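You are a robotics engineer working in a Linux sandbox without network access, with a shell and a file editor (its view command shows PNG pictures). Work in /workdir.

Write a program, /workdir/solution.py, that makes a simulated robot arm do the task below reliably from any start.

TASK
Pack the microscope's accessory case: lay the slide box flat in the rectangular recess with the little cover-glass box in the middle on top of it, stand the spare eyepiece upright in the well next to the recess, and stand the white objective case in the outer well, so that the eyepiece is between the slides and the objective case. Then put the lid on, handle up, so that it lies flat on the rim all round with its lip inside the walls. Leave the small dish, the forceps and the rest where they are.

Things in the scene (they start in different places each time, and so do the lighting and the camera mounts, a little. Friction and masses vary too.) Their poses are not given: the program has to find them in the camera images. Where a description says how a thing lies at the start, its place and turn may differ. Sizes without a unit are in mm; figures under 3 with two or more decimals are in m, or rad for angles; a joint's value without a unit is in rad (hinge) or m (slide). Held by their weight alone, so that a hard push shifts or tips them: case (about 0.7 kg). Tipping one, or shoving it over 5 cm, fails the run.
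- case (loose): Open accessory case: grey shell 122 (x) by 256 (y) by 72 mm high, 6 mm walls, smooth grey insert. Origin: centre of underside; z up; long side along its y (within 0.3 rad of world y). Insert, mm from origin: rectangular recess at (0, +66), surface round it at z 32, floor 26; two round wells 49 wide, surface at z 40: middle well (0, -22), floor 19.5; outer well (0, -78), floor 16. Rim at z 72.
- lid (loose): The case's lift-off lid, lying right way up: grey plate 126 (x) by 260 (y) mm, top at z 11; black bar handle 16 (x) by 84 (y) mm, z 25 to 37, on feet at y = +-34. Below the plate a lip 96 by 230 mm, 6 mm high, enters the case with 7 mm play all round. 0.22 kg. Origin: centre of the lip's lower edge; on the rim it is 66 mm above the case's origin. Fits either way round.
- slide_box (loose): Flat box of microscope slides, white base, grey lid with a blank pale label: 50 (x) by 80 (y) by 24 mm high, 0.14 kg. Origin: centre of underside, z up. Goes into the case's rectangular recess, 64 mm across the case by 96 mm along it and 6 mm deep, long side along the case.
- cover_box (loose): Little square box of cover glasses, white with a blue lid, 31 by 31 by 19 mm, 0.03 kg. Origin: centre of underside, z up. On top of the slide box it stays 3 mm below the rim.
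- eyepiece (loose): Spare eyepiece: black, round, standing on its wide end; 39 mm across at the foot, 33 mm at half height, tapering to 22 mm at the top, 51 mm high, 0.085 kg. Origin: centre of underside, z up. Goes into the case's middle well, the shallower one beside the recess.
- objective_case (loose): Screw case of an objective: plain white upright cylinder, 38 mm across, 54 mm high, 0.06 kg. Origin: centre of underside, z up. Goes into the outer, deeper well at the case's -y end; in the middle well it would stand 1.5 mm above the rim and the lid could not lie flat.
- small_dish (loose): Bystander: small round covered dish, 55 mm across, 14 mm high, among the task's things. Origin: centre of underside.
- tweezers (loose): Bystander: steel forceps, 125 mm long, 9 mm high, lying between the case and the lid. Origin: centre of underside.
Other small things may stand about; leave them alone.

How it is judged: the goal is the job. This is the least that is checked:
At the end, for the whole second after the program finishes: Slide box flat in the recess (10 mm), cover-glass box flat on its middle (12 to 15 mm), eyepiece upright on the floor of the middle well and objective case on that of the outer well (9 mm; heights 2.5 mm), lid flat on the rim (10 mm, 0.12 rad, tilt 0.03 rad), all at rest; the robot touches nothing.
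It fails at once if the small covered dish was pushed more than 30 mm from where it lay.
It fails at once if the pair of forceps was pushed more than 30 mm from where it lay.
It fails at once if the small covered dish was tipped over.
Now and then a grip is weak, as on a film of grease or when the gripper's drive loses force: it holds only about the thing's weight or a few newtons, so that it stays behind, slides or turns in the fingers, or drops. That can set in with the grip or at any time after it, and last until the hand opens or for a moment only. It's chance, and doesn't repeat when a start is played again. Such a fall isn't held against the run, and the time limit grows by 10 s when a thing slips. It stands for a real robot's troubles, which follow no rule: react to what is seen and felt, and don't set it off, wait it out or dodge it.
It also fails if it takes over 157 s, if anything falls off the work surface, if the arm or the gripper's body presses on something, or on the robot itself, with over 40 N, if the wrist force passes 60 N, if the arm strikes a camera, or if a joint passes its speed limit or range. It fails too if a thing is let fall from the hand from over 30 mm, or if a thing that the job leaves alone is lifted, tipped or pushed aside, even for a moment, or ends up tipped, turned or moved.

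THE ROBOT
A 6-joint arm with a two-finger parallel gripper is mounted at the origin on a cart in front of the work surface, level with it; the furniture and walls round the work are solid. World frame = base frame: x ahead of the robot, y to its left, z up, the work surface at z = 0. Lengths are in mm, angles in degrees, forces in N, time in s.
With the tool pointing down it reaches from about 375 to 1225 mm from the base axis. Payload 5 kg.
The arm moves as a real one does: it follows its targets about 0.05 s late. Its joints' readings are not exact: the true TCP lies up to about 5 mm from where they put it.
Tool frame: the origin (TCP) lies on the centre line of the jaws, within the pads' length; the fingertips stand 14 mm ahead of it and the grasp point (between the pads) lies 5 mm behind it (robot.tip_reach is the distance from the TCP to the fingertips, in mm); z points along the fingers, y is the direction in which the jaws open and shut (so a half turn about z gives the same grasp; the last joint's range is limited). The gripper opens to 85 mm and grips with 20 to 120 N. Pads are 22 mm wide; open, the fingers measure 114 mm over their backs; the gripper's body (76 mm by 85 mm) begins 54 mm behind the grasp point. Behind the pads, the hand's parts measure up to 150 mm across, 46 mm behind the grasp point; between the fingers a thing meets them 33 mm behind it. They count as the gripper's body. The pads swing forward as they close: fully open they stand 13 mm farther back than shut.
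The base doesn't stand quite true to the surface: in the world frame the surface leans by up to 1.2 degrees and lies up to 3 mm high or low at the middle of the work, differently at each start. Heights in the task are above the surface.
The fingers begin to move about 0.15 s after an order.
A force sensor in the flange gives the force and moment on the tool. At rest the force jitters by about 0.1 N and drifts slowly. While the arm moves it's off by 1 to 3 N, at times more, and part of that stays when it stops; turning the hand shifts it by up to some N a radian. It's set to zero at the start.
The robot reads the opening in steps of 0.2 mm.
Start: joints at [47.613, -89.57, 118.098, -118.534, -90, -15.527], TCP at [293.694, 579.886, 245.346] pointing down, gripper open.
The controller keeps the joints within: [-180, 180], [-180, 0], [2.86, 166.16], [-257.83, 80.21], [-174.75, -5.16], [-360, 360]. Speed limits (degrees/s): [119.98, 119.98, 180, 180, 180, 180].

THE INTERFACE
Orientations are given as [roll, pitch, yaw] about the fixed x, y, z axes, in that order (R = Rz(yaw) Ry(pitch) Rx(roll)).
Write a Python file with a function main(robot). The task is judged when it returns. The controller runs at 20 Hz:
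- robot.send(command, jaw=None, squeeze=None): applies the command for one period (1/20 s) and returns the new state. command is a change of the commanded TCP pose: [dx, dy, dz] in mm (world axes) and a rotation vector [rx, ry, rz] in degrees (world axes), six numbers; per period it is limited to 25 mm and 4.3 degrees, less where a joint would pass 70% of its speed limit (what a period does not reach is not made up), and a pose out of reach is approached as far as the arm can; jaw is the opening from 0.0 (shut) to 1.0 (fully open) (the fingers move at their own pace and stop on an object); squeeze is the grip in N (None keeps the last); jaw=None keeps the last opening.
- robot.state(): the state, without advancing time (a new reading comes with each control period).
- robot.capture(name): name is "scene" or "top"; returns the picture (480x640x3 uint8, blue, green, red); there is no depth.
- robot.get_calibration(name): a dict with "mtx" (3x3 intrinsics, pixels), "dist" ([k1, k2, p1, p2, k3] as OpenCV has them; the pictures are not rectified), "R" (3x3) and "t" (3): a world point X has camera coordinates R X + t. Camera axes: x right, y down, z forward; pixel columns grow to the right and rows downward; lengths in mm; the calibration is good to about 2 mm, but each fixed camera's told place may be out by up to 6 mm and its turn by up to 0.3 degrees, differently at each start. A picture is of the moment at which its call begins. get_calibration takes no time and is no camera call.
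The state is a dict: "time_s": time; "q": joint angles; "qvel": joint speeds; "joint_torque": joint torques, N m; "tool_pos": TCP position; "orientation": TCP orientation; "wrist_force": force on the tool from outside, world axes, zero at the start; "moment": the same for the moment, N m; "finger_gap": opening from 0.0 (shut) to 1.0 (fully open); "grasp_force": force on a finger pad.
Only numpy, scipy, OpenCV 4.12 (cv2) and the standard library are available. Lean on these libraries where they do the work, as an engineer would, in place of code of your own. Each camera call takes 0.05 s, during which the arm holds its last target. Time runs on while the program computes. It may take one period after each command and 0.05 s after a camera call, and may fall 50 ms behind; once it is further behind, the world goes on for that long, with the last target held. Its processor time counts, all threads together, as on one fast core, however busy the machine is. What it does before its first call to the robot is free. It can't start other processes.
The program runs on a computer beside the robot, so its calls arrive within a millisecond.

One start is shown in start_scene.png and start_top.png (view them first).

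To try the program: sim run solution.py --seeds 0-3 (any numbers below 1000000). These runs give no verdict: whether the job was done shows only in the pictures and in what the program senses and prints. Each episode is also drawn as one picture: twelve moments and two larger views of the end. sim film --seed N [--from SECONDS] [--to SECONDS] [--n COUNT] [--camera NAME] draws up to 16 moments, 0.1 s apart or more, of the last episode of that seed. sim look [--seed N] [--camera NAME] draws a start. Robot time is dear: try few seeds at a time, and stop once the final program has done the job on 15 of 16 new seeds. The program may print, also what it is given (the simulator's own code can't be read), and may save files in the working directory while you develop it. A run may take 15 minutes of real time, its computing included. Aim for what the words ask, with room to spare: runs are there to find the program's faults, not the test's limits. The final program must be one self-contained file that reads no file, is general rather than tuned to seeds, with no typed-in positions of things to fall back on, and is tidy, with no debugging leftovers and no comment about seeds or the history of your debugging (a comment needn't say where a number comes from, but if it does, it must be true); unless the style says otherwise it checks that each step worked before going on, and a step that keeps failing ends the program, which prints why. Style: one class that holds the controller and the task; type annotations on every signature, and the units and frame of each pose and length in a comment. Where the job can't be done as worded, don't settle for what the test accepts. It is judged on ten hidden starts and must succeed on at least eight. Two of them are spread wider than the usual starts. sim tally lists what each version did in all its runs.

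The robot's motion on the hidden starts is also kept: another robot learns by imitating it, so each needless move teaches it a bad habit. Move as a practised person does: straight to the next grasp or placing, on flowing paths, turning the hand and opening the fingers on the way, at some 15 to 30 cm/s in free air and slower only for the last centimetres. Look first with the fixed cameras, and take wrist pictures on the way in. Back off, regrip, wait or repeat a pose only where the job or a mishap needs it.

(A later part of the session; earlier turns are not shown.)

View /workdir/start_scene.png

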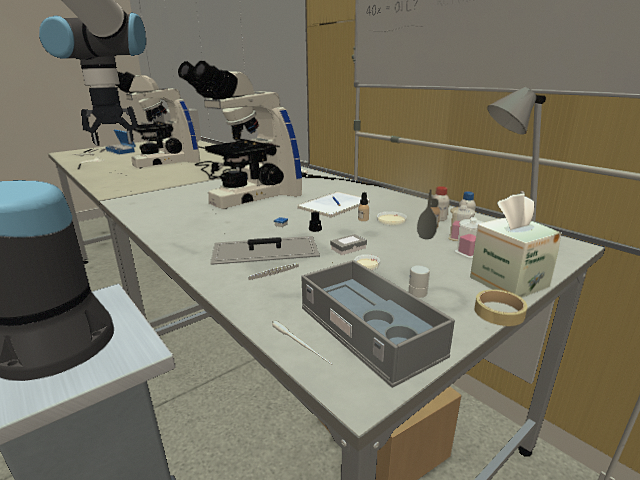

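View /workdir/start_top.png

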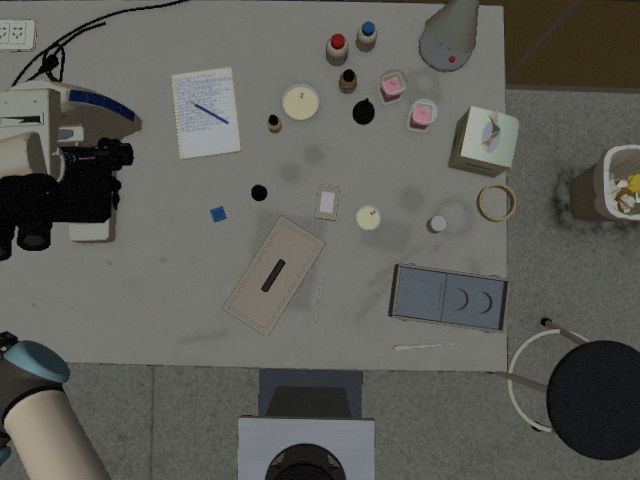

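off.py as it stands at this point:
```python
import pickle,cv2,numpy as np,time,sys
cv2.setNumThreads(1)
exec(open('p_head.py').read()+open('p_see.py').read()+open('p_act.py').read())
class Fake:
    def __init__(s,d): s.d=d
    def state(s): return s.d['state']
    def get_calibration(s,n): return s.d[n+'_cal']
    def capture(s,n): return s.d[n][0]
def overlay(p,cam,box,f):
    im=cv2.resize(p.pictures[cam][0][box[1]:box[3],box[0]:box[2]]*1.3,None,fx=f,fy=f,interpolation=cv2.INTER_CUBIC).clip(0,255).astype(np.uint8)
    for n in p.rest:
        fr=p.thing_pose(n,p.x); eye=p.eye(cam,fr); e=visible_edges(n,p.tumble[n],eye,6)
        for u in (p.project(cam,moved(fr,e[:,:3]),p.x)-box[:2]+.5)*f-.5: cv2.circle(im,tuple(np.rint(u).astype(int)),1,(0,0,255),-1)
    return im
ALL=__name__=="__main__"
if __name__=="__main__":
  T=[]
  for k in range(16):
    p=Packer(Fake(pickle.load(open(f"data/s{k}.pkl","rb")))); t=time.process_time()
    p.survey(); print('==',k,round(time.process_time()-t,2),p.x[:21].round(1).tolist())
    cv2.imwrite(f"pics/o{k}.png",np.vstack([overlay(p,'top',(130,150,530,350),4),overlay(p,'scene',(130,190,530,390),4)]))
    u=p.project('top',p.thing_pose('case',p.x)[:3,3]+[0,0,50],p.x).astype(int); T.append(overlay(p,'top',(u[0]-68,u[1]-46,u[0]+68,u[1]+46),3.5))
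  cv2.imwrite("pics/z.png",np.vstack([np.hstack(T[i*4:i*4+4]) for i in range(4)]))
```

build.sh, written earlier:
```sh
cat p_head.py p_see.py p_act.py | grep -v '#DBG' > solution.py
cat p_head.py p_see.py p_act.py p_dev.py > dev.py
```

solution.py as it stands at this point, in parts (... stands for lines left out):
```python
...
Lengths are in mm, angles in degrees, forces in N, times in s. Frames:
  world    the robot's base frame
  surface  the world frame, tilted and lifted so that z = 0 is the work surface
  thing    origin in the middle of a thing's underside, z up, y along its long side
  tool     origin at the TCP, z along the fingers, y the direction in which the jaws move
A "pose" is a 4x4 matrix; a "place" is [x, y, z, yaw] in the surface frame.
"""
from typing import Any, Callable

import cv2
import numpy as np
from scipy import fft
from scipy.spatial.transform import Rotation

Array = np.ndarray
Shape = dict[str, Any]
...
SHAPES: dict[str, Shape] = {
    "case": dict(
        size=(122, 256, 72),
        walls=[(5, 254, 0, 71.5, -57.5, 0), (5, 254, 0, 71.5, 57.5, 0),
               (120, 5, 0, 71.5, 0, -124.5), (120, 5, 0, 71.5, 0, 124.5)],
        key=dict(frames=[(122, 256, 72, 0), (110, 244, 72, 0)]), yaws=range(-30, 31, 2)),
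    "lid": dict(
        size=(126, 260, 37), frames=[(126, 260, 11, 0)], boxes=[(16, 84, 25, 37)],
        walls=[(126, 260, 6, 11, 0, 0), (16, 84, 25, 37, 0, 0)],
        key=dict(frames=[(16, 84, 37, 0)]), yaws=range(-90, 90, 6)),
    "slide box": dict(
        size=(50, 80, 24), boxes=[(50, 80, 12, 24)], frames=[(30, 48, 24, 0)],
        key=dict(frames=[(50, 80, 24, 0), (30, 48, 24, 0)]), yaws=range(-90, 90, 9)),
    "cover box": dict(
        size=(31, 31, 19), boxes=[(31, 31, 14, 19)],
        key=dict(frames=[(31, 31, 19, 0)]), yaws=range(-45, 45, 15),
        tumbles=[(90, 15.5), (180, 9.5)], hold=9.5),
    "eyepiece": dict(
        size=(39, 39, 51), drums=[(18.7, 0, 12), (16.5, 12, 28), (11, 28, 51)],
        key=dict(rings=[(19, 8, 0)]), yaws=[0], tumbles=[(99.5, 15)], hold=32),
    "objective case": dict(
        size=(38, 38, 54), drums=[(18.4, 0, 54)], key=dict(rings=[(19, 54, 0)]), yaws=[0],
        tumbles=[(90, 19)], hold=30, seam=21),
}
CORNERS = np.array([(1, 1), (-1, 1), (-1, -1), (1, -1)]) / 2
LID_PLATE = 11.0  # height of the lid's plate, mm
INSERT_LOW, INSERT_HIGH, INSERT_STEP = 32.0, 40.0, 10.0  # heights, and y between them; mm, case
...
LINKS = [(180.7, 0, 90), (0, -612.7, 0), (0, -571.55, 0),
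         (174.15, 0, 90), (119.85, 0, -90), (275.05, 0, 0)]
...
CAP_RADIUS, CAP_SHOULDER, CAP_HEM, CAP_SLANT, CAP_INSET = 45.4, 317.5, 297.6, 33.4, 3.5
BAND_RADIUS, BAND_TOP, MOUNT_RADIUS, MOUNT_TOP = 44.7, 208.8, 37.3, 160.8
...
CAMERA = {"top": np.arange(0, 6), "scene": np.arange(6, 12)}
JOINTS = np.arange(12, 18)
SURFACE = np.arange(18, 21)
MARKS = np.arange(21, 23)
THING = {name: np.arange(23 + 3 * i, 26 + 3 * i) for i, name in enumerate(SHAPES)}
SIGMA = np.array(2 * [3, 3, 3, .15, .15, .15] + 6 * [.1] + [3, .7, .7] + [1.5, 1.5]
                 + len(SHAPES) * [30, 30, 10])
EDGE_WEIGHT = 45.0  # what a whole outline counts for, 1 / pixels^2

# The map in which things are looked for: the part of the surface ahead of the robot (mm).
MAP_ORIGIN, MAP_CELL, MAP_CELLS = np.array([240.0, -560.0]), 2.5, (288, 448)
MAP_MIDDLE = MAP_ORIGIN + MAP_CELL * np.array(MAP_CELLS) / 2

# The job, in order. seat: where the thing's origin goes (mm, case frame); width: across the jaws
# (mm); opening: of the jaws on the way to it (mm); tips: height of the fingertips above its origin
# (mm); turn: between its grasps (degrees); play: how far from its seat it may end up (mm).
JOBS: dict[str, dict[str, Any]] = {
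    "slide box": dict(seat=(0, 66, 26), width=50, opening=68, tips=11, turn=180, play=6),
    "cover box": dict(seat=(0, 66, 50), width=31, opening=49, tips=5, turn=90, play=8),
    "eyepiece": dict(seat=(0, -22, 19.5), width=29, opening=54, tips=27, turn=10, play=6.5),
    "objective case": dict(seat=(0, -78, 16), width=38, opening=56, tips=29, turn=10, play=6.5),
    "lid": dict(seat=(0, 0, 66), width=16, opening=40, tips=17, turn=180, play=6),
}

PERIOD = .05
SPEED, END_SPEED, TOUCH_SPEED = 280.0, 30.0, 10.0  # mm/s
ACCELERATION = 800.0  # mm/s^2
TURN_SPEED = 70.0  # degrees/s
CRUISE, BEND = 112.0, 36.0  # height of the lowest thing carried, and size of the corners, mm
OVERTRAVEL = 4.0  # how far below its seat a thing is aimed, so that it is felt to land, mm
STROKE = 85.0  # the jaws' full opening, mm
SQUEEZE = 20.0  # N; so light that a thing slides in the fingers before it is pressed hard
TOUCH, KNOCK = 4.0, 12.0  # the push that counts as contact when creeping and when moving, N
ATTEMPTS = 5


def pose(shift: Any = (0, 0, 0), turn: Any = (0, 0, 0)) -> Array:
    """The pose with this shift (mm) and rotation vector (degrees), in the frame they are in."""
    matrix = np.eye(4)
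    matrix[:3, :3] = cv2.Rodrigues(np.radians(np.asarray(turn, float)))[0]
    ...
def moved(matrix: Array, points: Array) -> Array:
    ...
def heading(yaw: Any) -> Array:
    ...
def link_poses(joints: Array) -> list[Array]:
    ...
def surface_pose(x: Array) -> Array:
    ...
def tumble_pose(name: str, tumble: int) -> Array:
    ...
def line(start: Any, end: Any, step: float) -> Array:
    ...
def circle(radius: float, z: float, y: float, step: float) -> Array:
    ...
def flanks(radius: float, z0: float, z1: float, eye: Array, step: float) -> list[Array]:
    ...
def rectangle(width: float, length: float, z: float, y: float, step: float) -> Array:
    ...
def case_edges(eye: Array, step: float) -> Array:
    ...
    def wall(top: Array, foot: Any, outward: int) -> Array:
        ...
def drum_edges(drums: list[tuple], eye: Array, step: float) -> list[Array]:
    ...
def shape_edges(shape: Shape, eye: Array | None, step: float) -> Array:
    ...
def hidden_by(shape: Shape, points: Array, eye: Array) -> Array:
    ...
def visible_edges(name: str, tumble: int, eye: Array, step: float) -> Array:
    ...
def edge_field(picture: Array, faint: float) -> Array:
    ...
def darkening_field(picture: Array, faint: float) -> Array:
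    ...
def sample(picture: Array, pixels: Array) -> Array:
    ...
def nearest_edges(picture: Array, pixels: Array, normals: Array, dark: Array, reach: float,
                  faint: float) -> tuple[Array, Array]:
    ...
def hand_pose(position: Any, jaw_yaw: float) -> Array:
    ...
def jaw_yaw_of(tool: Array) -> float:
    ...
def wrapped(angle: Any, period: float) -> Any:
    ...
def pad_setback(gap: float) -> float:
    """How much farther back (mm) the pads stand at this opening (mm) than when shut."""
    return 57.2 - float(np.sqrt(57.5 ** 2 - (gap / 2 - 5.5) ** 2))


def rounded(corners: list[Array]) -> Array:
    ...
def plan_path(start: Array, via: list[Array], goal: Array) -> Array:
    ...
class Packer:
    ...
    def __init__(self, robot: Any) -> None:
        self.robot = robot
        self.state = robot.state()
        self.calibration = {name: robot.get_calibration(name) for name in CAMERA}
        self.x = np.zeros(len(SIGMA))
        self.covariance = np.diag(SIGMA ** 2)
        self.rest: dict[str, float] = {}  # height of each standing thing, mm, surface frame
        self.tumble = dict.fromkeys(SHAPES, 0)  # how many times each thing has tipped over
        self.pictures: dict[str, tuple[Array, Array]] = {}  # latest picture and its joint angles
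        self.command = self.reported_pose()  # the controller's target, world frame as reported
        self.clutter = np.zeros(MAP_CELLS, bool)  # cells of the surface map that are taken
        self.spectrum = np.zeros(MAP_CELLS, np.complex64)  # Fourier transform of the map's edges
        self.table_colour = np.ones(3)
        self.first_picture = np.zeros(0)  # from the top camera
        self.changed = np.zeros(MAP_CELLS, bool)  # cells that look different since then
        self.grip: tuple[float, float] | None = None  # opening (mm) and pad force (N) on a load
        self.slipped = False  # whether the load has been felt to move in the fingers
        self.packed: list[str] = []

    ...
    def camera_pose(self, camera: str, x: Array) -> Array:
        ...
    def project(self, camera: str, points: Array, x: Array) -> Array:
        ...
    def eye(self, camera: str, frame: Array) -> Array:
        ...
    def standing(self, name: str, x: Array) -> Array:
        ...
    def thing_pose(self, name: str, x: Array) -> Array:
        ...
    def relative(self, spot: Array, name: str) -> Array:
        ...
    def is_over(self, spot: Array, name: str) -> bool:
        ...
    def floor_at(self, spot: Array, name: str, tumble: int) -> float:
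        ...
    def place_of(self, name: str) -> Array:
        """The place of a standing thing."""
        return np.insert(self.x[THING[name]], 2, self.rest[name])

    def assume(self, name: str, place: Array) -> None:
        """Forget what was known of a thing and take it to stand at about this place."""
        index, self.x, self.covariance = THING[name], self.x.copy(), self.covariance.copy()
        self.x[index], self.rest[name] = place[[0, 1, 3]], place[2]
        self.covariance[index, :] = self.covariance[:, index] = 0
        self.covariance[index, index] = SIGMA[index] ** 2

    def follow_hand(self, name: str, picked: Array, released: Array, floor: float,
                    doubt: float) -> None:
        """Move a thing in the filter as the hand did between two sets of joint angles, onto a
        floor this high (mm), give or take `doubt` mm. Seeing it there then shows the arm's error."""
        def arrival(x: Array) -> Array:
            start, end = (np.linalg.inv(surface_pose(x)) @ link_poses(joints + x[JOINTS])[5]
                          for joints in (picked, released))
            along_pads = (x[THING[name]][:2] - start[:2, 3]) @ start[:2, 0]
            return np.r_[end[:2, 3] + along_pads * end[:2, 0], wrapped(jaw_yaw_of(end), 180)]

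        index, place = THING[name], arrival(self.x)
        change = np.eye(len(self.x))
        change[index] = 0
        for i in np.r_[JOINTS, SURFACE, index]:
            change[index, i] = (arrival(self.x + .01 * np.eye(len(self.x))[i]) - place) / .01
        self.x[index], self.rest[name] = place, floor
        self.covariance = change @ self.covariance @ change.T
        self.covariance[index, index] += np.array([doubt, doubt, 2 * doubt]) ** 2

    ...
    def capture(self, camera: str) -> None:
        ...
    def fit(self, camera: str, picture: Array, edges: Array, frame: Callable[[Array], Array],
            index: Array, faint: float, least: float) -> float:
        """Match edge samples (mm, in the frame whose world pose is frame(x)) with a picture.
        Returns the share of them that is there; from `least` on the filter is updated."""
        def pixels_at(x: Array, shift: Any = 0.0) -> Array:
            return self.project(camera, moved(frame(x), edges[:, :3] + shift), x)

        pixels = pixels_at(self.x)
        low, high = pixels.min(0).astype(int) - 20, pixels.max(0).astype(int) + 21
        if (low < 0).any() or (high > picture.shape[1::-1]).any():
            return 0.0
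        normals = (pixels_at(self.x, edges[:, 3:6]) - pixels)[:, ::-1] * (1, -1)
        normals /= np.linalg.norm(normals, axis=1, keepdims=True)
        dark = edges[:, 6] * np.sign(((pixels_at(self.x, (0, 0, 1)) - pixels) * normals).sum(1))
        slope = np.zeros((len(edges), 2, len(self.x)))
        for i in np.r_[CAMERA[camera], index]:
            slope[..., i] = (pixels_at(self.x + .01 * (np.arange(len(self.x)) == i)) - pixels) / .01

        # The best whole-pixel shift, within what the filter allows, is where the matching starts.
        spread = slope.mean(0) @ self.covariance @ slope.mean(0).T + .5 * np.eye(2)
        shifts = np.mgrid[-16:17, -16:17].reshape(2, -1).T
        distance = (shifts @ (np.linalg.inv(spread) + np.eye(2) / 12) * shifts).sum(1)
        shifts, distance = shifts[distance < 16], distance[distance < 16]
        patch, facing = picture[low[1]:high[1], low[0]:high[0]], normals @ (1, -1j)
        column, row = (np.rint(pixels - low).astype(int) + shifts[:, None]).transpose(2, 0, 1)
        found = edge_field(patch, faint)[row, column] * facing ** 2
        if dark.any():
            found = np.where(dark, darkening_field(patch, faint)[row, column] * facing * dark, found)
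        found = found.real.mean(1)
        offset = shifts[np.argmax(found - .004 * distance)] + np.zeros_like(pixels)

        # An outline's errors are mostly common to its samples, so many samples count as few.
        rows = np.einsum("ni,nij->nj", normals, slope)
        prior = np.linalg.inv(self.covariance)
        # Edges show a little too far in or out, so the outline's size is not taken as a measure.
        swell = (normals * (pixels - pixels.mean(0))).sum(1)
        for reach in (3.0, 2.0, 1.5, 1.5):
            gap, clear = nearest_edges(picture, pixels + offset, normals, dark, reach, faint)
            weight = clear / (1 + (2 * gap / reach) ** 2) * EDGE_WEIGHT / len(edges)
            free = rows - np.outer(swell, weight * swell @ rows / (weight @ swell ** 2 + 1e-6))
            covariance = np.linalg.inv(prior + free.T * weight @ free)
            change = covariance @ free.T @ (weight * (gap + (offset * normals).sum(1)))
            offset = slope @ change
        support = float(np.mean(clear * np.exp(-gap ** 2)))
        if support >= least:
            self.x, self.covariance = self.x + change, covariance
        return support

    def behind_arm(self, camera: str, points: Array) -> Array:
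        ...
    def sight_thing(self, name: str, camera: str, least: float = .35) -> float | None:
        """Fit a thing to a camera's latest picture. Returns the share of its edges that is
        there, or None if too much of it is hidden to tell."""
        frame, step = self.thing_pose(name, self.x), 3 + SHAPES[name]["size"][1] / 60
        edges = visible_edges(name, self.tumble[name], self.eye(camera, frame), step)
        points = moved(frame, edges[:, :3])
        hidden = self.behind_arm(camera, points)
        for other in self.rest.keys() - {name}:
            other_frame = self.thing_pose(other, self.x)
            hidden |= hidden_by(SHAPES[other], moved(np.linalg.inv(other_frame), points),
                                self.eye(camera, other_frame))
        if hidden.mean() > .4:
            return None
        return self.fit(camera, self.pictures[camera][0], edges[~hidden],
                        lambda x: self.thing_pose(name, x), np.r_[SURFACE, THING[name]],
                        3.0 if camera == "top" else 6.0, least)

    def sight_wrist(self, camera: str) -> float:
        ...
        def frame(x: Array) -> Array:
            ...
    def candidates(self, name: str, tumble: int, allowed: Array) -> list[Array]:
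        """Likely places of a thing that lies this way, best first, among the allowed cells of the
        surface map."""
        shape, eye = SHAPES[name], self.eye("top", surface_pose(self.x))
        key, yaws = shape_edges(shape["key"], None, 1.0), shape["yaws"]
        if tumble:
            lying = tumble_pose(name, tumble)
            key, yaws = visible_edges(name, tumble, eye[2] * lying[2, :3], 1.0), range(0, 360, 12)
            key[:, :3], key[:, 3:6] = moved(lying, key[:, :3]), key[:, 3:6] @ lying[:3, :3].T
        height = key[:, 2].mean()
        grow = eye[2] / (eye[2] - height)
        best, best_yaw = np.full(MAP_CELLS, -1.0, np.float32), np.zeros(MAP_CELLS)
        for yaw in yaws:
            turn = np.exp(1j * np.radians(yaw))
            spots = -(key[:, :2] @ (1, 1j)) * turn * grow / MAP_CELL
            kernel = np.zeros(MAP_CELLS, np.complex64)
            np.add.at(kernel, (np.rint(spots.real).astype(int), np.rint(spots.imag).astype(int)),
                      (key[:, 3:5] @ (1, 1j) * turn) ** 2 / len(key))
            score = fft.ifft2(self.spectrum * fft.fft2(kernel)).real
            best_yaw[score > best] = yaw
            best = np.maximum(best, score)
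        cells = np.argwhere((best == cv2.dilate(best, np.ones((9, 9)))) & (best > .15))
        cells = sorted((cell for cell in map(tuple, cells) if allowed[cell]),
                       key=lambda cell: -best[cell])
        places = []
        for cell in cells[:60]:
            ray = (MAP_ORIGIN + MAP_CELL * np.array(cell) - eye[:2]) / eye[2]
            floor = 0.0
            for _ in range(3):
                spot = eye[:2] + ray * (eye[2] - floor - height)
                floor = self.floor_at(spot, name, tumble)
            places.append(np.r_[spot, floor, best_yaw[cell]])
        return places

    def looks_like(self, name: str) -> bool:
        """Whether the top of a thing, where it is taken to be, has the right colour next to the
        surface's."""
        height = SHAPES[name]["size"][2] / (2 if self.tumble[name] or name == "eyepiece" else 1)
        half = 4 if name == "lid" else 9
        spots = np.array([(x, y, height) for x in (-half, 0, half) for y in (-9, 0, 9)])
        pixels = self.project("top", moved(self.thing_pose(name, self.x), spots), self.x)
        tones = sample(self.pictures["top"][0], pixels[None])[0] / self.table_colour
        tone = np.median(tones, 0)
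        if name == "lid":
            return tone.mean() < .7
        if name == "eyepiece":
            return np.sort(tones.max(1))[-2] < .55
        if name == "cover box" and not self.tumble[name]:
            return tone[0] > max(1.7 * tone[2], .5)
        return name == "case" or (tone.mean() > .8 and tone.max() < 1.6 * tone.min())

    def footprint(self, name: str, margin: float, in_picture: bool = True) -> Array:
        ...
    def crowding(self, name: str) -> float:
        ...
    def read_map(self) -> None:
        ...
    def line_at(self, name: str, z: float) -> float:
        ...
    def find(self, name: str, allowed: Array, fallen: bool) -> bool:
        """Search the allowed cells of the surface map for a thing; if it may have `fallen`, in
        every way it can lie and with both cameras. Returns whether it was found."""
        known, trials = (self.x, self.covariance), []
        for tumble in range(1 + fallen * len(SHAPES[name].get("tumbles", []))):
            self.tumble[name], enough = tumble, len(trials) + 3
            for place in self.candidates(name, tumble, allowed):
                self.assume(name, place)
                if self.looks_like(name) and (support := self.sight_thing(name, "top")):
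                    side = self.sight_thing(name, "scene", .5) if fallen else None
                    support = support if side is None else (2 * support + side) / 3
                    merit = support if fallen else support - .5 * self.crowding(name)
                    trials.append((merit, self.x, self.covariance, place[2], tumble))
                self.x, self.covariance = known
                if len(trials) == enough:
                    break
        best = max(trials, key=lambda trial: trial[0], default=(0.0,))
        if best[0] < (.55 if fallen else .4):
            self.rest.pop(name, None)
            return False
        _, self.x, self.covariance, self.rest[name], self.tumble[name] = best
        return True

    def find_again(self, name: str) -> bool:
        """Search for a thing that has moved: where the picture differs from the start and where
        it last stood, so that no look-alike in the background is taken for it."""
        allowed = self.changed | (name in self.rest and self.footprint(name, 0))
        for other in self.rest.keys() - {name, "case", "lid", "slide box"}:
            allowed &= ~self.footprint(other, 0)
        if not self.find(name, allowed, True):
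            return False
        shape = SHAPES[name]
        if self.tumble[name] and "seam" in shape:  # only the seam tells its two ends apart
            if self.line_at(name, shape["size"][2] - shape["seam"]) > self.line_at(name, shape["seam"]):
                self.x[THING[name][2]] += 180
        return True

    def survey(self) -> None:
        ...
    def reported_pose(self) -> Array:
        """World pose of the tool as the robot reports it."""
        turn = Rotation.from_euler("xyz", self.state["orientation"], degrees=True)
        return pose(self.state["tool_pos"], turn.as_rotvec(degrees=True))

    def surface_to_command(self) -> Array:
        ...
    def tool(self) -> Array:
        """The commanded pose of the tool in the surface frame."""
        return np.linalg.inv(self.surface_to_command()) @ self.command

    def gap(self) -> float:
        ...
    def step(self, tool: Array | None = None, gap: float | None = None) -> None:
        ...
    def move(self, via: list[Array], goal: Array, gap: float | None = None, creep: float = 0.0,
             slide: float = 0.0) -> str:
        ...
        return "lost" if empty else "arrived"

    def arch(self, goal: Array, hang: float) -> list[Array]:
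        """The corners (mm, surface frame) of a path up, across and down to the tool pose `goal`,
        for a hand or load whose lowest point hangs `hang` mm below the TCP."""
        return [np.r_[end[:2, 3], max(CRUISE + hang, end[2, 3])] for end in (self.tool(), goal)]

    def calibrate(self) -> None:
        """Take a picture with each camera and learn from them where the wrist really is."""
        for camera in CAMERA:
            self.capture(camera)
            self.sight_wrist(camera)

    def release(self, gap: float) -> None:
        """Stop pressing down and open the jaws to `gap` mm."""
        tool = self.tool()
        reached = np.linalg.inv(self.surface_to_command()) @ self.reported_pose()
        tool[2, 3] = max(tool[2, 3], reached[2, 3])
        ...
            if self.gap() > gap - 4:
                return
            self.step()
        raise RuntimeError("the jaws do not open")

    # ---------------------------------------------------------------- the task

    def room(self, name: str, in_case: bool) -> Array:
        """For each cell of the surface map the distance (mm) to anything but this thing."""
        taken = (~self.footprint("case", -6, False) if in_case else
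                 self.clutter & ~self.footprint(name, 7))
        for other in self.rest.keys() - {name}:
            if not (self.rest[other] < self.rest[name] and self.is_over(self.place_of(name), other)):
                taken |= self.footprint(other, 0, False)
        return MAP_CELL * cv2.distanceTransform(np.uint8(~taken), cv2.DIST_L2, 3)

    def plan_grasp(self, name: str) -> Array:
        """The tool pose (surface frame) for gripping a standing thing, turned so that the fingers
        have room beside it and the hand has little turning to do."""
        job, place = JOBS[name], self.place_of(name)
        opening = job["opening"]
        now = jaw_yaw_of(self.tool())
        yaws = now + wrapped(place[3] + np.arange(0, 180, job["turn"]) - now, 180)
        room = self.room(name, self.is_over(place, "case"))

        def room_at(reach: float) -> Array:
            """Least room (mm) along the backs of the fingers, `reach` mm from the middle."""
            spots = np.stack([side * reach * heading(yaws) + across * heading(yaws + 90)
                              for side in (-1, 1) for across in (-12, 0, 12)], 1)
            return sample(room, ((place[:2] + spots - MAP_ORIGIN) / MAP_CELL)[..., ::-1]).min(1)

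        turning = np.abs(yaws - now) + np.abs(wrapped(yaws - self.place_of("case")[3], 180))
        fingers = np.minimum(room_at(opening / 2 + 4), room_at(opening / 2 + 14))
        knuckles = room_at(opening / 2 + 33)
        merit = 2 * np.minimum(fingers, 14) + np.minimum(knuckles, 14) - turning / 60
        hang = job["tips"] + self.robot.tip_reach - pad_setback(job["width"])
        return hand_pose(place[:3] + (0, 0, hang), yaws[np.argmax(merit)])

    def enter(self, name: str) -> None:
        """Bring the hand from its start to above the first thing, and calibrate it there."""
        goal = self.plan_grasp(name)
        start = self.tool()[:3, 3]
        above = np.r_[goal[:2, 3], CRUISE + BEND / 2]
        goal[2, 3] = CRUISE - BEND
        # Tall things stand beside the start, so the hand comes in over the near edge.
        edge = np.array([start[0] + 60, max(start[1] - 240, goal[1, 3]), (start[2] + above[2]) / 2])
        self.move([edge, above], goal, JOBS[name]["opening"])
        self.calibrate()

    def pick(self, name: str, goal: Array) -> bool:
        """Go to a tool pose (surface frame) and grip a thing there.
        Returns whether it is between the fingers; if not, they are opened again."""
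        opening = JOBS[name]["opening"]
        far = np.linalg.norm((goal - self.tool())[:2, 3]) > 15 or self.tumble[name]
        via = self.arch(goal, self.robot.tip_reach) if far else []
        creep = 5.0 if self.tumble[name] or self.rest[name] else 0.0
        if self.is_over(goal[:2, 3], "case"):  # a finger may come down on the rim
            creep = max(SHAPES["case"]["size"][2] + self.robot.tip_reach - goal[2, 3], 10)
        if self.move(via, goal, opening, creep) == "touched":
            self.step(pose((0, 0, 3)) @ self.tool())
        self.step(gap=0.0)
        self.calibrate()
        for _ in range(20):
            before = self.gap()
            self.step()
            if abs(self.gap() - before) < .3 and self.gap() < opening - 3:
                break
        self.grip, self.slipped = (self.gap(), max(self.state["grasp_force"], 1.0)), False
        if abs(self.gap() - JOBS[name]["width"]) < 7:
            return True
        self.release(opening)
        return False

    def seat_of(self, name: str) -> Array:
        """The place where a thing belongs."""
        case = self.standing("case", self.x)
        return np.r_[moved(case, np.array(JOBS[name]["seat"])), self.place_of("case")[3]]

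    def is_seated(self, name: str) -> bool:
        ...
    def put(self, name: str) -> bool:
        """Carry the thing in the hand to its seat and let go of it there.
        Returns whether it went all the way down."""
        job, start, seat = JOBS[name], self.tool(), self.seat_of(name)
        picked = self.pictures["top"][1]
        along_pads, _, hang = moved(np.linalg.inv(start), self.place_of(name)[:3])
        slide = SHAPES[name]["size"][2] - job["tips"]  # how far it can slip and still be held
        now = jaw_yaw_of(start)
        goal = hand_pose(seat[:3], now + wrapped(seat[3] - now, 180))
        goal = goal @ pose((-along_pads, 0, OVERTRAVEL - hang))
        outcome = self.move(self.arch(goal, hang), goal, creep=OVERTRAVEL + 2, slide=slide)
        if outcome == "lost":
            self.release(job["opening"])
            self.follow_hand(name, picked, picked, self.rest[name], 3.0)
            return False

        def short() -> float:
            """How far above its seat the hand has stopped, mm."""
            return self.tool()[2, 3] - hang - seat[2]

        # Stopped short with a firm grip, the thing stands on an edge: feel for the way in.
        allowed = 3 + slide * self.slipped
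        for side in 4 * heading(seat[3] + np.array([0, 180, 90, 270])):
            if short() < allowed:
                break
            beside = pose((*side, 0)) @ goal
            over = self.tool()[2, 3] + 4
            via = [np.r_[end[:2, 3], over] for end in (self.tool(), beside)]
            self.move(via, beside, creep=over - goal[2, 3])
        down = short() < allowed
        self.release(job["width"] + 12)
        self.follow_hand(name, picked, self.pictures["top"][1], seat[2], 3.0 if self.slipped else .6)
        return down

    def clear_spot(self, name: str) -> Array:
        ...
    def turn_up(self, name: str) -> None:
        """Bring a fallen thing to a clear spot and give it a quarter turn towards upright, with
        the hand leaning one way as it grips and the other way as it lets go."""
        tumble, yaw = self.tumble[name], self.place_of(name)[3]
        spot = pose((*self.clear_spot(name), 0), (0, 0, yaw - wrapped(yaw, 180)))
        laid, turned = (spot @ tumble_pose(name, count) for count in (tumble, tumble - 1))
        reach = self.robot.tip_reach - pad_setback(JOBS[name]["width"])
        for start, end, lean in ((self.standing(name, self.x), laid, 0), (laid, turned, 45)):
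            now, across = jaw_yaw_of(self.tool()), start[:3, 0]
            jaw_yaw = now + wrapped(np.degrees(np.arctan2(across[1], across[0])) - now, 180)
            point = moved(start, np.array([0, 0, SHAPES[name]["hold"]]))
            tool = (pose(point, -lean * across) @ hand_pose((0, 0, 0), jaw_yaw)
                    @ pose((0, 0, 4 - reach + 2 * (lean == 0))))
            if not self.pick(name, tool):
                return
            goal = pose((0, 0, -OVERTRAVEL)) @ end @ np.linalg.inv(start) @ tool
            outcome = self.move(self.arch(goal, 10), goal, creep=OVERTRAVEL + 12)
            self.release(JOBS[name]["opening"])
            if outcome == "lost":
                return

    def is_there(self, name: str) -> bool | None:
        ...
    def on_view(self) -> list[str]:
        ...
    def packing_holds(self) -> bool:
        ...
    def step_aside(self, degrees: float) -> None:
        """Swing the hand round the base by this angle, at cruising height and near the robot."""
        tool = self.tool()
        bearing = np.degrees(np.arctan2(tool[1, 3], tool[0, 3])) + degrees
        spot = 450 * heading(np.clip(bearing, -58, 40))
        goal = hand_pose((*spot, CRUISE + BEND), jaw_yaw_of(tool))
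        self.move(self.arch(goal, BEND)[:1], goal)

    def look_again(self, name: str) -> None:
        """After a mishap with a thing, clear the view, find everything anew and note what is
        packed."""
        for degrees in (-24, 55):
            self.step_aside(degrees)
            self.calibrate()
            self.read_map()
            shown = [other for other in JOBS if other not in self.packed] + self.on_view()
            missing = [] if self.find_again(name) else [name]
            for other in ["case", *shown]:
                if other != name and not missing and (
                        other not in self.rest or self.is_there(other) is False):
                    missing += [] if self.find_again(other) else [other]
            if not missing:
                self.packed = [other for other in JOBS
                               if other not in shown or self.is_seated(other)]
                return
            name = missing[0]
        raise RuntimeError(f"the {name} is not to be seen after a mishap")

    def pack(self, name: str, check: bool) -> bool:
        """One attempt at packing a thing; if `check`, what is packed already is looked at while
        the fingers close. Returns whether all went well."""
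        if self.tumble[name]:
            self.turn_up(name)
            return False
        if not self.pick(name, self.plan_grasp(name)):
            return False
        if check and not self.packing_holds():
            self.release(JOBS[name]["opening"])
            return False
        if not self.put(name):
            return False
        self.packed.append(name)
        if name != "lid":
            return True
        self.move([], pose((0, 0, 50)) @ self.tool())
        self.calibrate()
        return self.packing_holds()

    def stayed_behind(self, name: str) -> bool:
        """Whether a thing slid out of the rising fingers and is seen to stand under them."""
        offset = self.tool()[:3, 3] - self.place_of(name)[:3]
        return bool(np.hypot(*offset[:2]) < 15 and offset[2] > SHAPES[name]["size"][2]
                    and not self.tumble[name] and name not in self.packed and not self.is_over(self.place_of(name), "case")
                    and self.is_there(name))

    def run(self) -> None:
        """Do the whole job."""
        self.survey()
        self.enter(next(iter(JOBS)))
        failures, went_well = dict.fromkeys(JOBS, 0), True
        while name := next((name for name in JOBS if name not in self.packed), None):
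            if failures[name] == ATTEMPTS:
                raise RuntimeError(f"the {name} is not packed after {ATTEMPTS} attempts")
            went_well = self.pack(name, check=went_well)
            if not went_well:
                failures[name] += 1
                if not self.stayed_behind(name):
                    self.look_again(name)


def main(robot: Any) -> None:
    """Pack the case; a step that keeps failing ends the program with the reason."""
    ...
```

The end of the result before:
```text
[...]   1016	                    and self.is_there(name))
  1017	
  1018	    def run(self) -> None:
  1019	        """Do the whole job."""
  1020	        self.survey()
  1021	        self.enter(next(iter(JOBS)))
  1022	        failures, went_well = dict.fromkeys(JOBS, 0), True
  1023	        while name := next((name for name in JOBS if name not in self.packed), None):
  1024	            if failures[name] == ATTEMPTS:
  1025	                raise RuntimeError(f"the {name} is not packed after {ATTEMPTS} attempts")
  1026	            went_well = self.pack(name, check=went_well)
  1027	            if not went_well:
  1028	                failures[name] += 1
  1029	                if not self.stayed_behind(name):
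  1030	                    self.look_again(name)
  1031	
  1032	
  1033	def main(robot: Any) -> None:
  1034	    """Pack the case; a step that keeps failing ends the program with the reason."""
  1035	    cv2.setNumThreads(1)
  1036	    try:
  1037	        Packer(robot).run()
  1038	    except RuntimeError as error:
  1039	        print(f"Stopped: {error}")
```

```bash
cd /workdir; python3 - <<'E'
def rep(f,pairs):
    s=open(f).read()
    for a,b in pairs:
        assert a in s,a
        s=s.replace(a,b)
    open(f,'w').write(s)
rep('p_head.py',[("from typing import","from functools import partial\nfrom operator import itemgetter\nfrom typing import"),
('''than when shut."""
    return 57.2''','''than when shut."""
    # Each finger swings on a link 57.5 mm long, which points straight ahead at an 11 mm opening.
    return 57.2'''),("PERIOD = .05","PERIOD = .05  # s"),("ATTEMPTS = 5","ATTEMPTS = 5  # at each thing")])
rep('p_see.py',[("lambda x: self.thing_pose(name, x)","partial(self.thing_pose, name)"),("key=lambda trial: trial[0]","key=itemgetter(0)"),
('''        cells = np.argwhere((best == cv2.dilate(best, np.ones((9, 9)))) & (best > .15))
        cells = sorted((cell for cell in map(tuple, cells) if allowed[cell]),
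                       key=lambda cell: -best[cell])
''','''        peaks = allowed & (best == cv2.dilate(best, np.ones((9, 9)))) & (best > .15)
        cells = np.argwhere(peaks)[np.argsort(-best[peaks])]
'''),("MAP_CELL * np.array(cell) -","MAP_CELL * cell -"),("best_yaw[cell]]","best_yaw[tuple(cell)]]"),
("[-2] < .55","[-2] < .65"),
("            change[index, i] = (arrival(self.x + .01 * np.eye(len(self.x))[i]) - place) / .01","            nudged = arrival(self.x + .01 * np.eye(len(self.x))[i])\n            change[index, i] = wrapped(nudged - place, 180) / .01"),
("floor this high (mm), give or take `doubt` mm. Seeing it there then shows the arm's error.","floor this high (mm), give or take `doubt` mm. Seeing it there shows the arm's error."),
("        def arrival(x: Array) -> Array:\n","        def arrival(x: Array) -> Array:\n            \"\"\"Its [x, y, yaw] (mm, surface frame): the jaws centre it and square it up.\"\"\"\n"),
("        def pixels_at(x: Array, shift: Any = 0.0) -> Array:\n","        def pixels_at(x: Array, shift: Any = 0.0) -> Array:\n            \"\"\"The samples' pixels, after a shift (mm) in their own frame.\"\"\"\n"),
("            found = np.where(dark, darkening_field(patch, faint)[row, column] * facing * dark, found)","            darker = darkening_field(patch, faint)[row, column] * facing * dark\n            found = np.where(dark, darker, found)"),
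('''            if self.line_at(name, shape["size"][2] - shape["seam"]) > self.line_at(name, shape["seam"]):''','''            seam, height = shape["seam"], shape["size"][2]
            if self.line_at(name, height - seam) > self.line_at(name, seam):'''),
("# height of each standing thing, mm, surface frame","# height of the floor under each thing, mm, surface frame"),
('"""The place of a standing thing."""','"""The place of a thing (mm, surface frame)."""'),
('"""Forget what was known of a thing and take it to stand at about this place."""','"""Forget what was known of a thing and take it to be near a place (mm, surface frame)."""'),
("np.ones(3)\n","np.ones(3)  # blue, green, red\n"),("self.packed: list[str] = []","self.packed: list[str] = []  # the things that are in their seats"),
("        self.x = np.zeros(len(SIGMA))\n","        self.x = np.zeros(len(SIGMA))  # the filter's state\n"),
("Likely places of a thing that lies this way, best first, among the allowed cells of the\n        surface map.","Likely places (mm, surface frame) of a thing that lies this way, best first, among the\n        allowed cells of the surface map."),
])
rep('p_act.py',[('''    def calibrate(self) -> None:
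        """Take a picture with each camera and learn from them where the wrist really is."""
        for camera in CAMERA:
            self.capture(camera)
            self.sight_wrist(camera)
''','''    def calibrate(self) -> bool:
        """Take a picture with each camera and learn from them where the wrist really is.
        Returns whether it was seen."""
        seen = False
        for camera in CAMERA:
            self.capture(camera)
            seen |= self.sight_wrist(camera) >= WRIST_SUPPORT
        return seen
'''),('''JOBS[name]["opening"])
        self.calibrate()
''','''JOBS[name]["opening"])
        if not self.calibrate():
            raise RuntimeError("neither camera finds the wrist, so the hand cannot be calibrated")
'''),
('''        for other in self.rest.keys() - {name}:
            if not (self.rest[other] < self.rest[name] and self.is_over(self.place_of(name), other)):
''','''        place = self.place_of(name)
        for other in self.rest.keys() - {name}:
            if not (self.rest[other] < place[2] and self.is_over(place, other)):
'''),
('''        self.follow_hand(name, picked, self.pictures["top"][1], seat[2], 3.0 if self.slipped else .6)''','''        doubt = 3.0 if self.slipped else .6
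        self.follow_hand(name, picked, self.pictures["top"][1], seat[2], doubt)'''),
('''        offset = self.tool()[:3, 3] - self.place_of(name)[:3]
        return bool(np.hypot(*offset[:2]) < 15 and offset[2] > SHAPES[name]["size"][2]
                    and not self.tumble[name] and name not in self.packed and not self.is_over(self.place_of(name), "case")
                    and self.is_there(name))
''','''        place = self.place_of(name)
        if self.tumble[name] or self.is_over(place, "case"):
            return False
        offset = self.tool()[:3, 3] - place[:3]
        risen = offset[2] > SHAPES[name]["size"][2] + 8
        return bool(risen and np.hypot(*offset[:2]) < 15 and self.is_there(name))
'''),
('''            self.release(job["opening"])
            self.follow_hand''','''            self.report(f"the {name} has slipped out of the fingers")
            self.release(job["opening"])
            self.follow_hand'''),
('''        self.packed.append(name)
''','''        self.packed.append(name)
        self.report(f"the {name} is set down" + ", after a weak grip" * self.slipped)
'''),
('''        for degrees in (-24, 55):
''','''        self.report(f"looking for the {name} again")
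        for degrees in (-24, 55):
'''),
('''            beside = pose''','''            self.report(f"the {name} stands on an edge")
            beside = pose'''),
('''                    self.look_again(name)
''','''                    self.look_again(name)
        offsets = (f"{name} {np.hypot(*(self.place_of(name) - self.seat_of(name))[:2]):.1f}"
                   for name in JOBS)
        self.report("done; mm from their seats: " + ", ".join(offsets))
'''),
('''    def room(self''','''    def report(self, message: str) -> None:
        """Tell the operator how the job is going."""
        print(f"{self.state['time_s']:5.1f} s: {message}")

    def room(self'''),
('"""The place where a thing belongs."""','"""The place where a thing belongs (mm, surface frame)."""'),
('"""World pose of the tool as','"""World pose (mm) of the tool as'),('"""The commanded pose of the tool','"""The commanded pose (mm) of the tool'),
("The tool pose (surface frame) for gripping a standing thing, turned so that the fingers\n        have","The tool pose (mm, surface frame) for gripping a standing thing, turned so that the\n        fingers have"),
("Go to a tool pose (surface frame)","Go to a tool pose (mm, surface frame)"),
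("        start = self.tool()[:3, 3]\n        above","        start = self.tool()[:3, 3]  # this and the corners below: mm, surface frame\n        above"),
("        along_pads, _, hang = ","        # Where the thing's origin is, mm in the tool frame.\n        along_pads, _, hang = "),
("        tumble, yaw = self.tumble[name], self.place_of(name)[3]\n","        # The poses here are in the surface frame, mm. The thing is laid with its axis along y.\n        tumble, yaw = self.tumble[name], self.place_of(name)[3]\n"),
('''            tool = (pose(point, -lean * across) @ hand_pose((0, 0, 0), jaw_yaw)
                    @ pose((0, 0, 4 - reach + 2 * (lean == 0))))''','''            past = 4 if lean else 6  # how far the fingertips reach past that point, mm
            tool = pose(point, -lean * across) @ hand_pose((0, 0, reach - past), jaw_yaw)'''),
("at cruising height and near the robot.","at cruising height and 450 mm out."),
])
rep('p_see.py',[("12.0, .4)","12.0, WRIST_SUPPORT)")])
rep('p_head.py',[("\n\n# The map in which","\nWRIST_SUPPORT = .4  # the share of the wrist's edges that must show for it to count as seen\n\n# The map in which")])
E
sh build.sh; awk 'length>100{print FILENAME": "FNR}' solution.py; OMP_NUM_THREADS=1 python3 off.py | grep -E '^eye' | sed 's/np.float64//g;s/array//g;s/, (0.0), 0//g' | cut -c1-100 | head -8; (cat dev.py; echo "TIP={'cover box':85}; DROPS={'slide box':.1,'eyepiece':.1,'objective case':.15,'lid':.45}") > drop.py;  sim run drop.py --seeds 11-12 | sed 's/np.float64//g;s/array//g' | grep -v ' there '
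```

```text
eyepiece [(0.98, ([623.,  46.,  -0.])), (0.18, ([965., -86.,  -0.])), (0.27, ([ 874., -129.,    0.])
eyepiece [(0.97, ([560., 239.,  -0.])), (0.45, ([956., -77.,  -0.])), (0.29, ([ 865., -108.,   -0.])
eyepiece [(0.97, ([ 669., -148.,   -0.])), (0.37, ([970., -83.,  -0.])), (0.32, ([ 875., -120.,   -0
eyepiece [(0.97, ([684., -50.,  -0.])), (0.26, ([963., -89.,   0.])), (0.36, ([ 870., -127.,   -0.])
eyepiece [(0.98, ([564., -92.,  -0.])), (0.3, ([ 861., -117.,   -0.])), (0.26, ([ 967., -480.,    0.
eyepiece [(0.85, ([ 594., -370.,    0.])), (0.32, ([ 866., -123.,   -0.])), (0.2, ([ 242., -105.,   
eyepiece [(0.97, ([621.,  73.,  -0.])), (0.32, ([ 868., -121.,   -0.])), (0.57, ([788., 500.,  -0.])
eyepiece [(0.96, ([573., 269.,   0.])), (0.52, ([965., -86.,  -0.])), (0.28, ([ 868., -121.,   -0.])
seed 11: stopped at 11.85 s: the arm or the gripper's body pressed on something with over 40 N (arm wrist2 on tissue_box_c0) (11.85 s, 0.44 s of it while the program computed)
  peaks (forces smoothed over 0.04 s; joint_speed as a share of its limit): {'wrist_N': 7.8, 'joint_speed': 0.42}
  printed:
      grip slide box [49.3 21.6] 4.25
    INJECT slide box
    slide box LOST 6.1 [463. 290. 105.]
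      6.1 s: the slide box has slipped out of the fingers
      6.4 s: looking for the slide box again
    slide box [(0.77, ([464., 297., -16.]), (26.0), 0)]
      grip cover box [30.4 21.2] 10.3417
seed 12: ran (25.49 s, 0.64 s of it while the program computed)
  peaks (forces smoothed over 0.04 s; joint_speed as a share of its limit): {'wrist_N': 7.83, 'joint_speed': 0.33}
  printed:
      grip slide box [49.3 22.6] 4.6083
    slide box LOST 5.0583 [671.  63.  76.]
      5.1 s: the slide box has slipped out of the fingers
      grip slide box [49.3 22.5] 6.5583
    slide box LOST 7.0083 [673.  65.  76.]
      7.0 s: the slide box has slipped out of the fingers
      grip slide box [49.3 22.5] 8.5083
    INJECT slide box
    slide box LOST 10.5583 [ 481. -174.  117.]
     10.6 s: the slide box has slipped out of the fingers
     10.9 s: looking for the slide box again
    slide box [(0.75, ([ 488., -186.,   -9.]), (32.0), 0), (0.14, ([290., 547.,   9.]), (0.0), 0)]
      grip slide box [0. 1.] 15.95
     16.6 s: looking for the slide box again
    slide box [(0.76, ([ 488., -186.,   -8.]), (32.0), 0), (0.46, ([ 464., -183.,   80.]), (32.0), 0), (0.75, ([ 490., -187.,   -9.]), (32.0), 0)]
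      grip slide box [0. 1.] 21.85
     22.4 s: looking for the slide box again
    slide box [(0.77, ([ 488., -187.,   -8.]), (32.0), 0), (0.46, ([ 465., -183.,   81.]), (32.0), 0), (0.74, ([ 490., -187.,   -9.]), (32.0), 0)]
    Stopped: the slide box is not packed after 5 attempts
    key 70658
seed 11 drawn, picture: /workdir/pics/film_32_11.png
seed 12 drawn, picture: /workdir/pics/film_32_12.png
2 run
```

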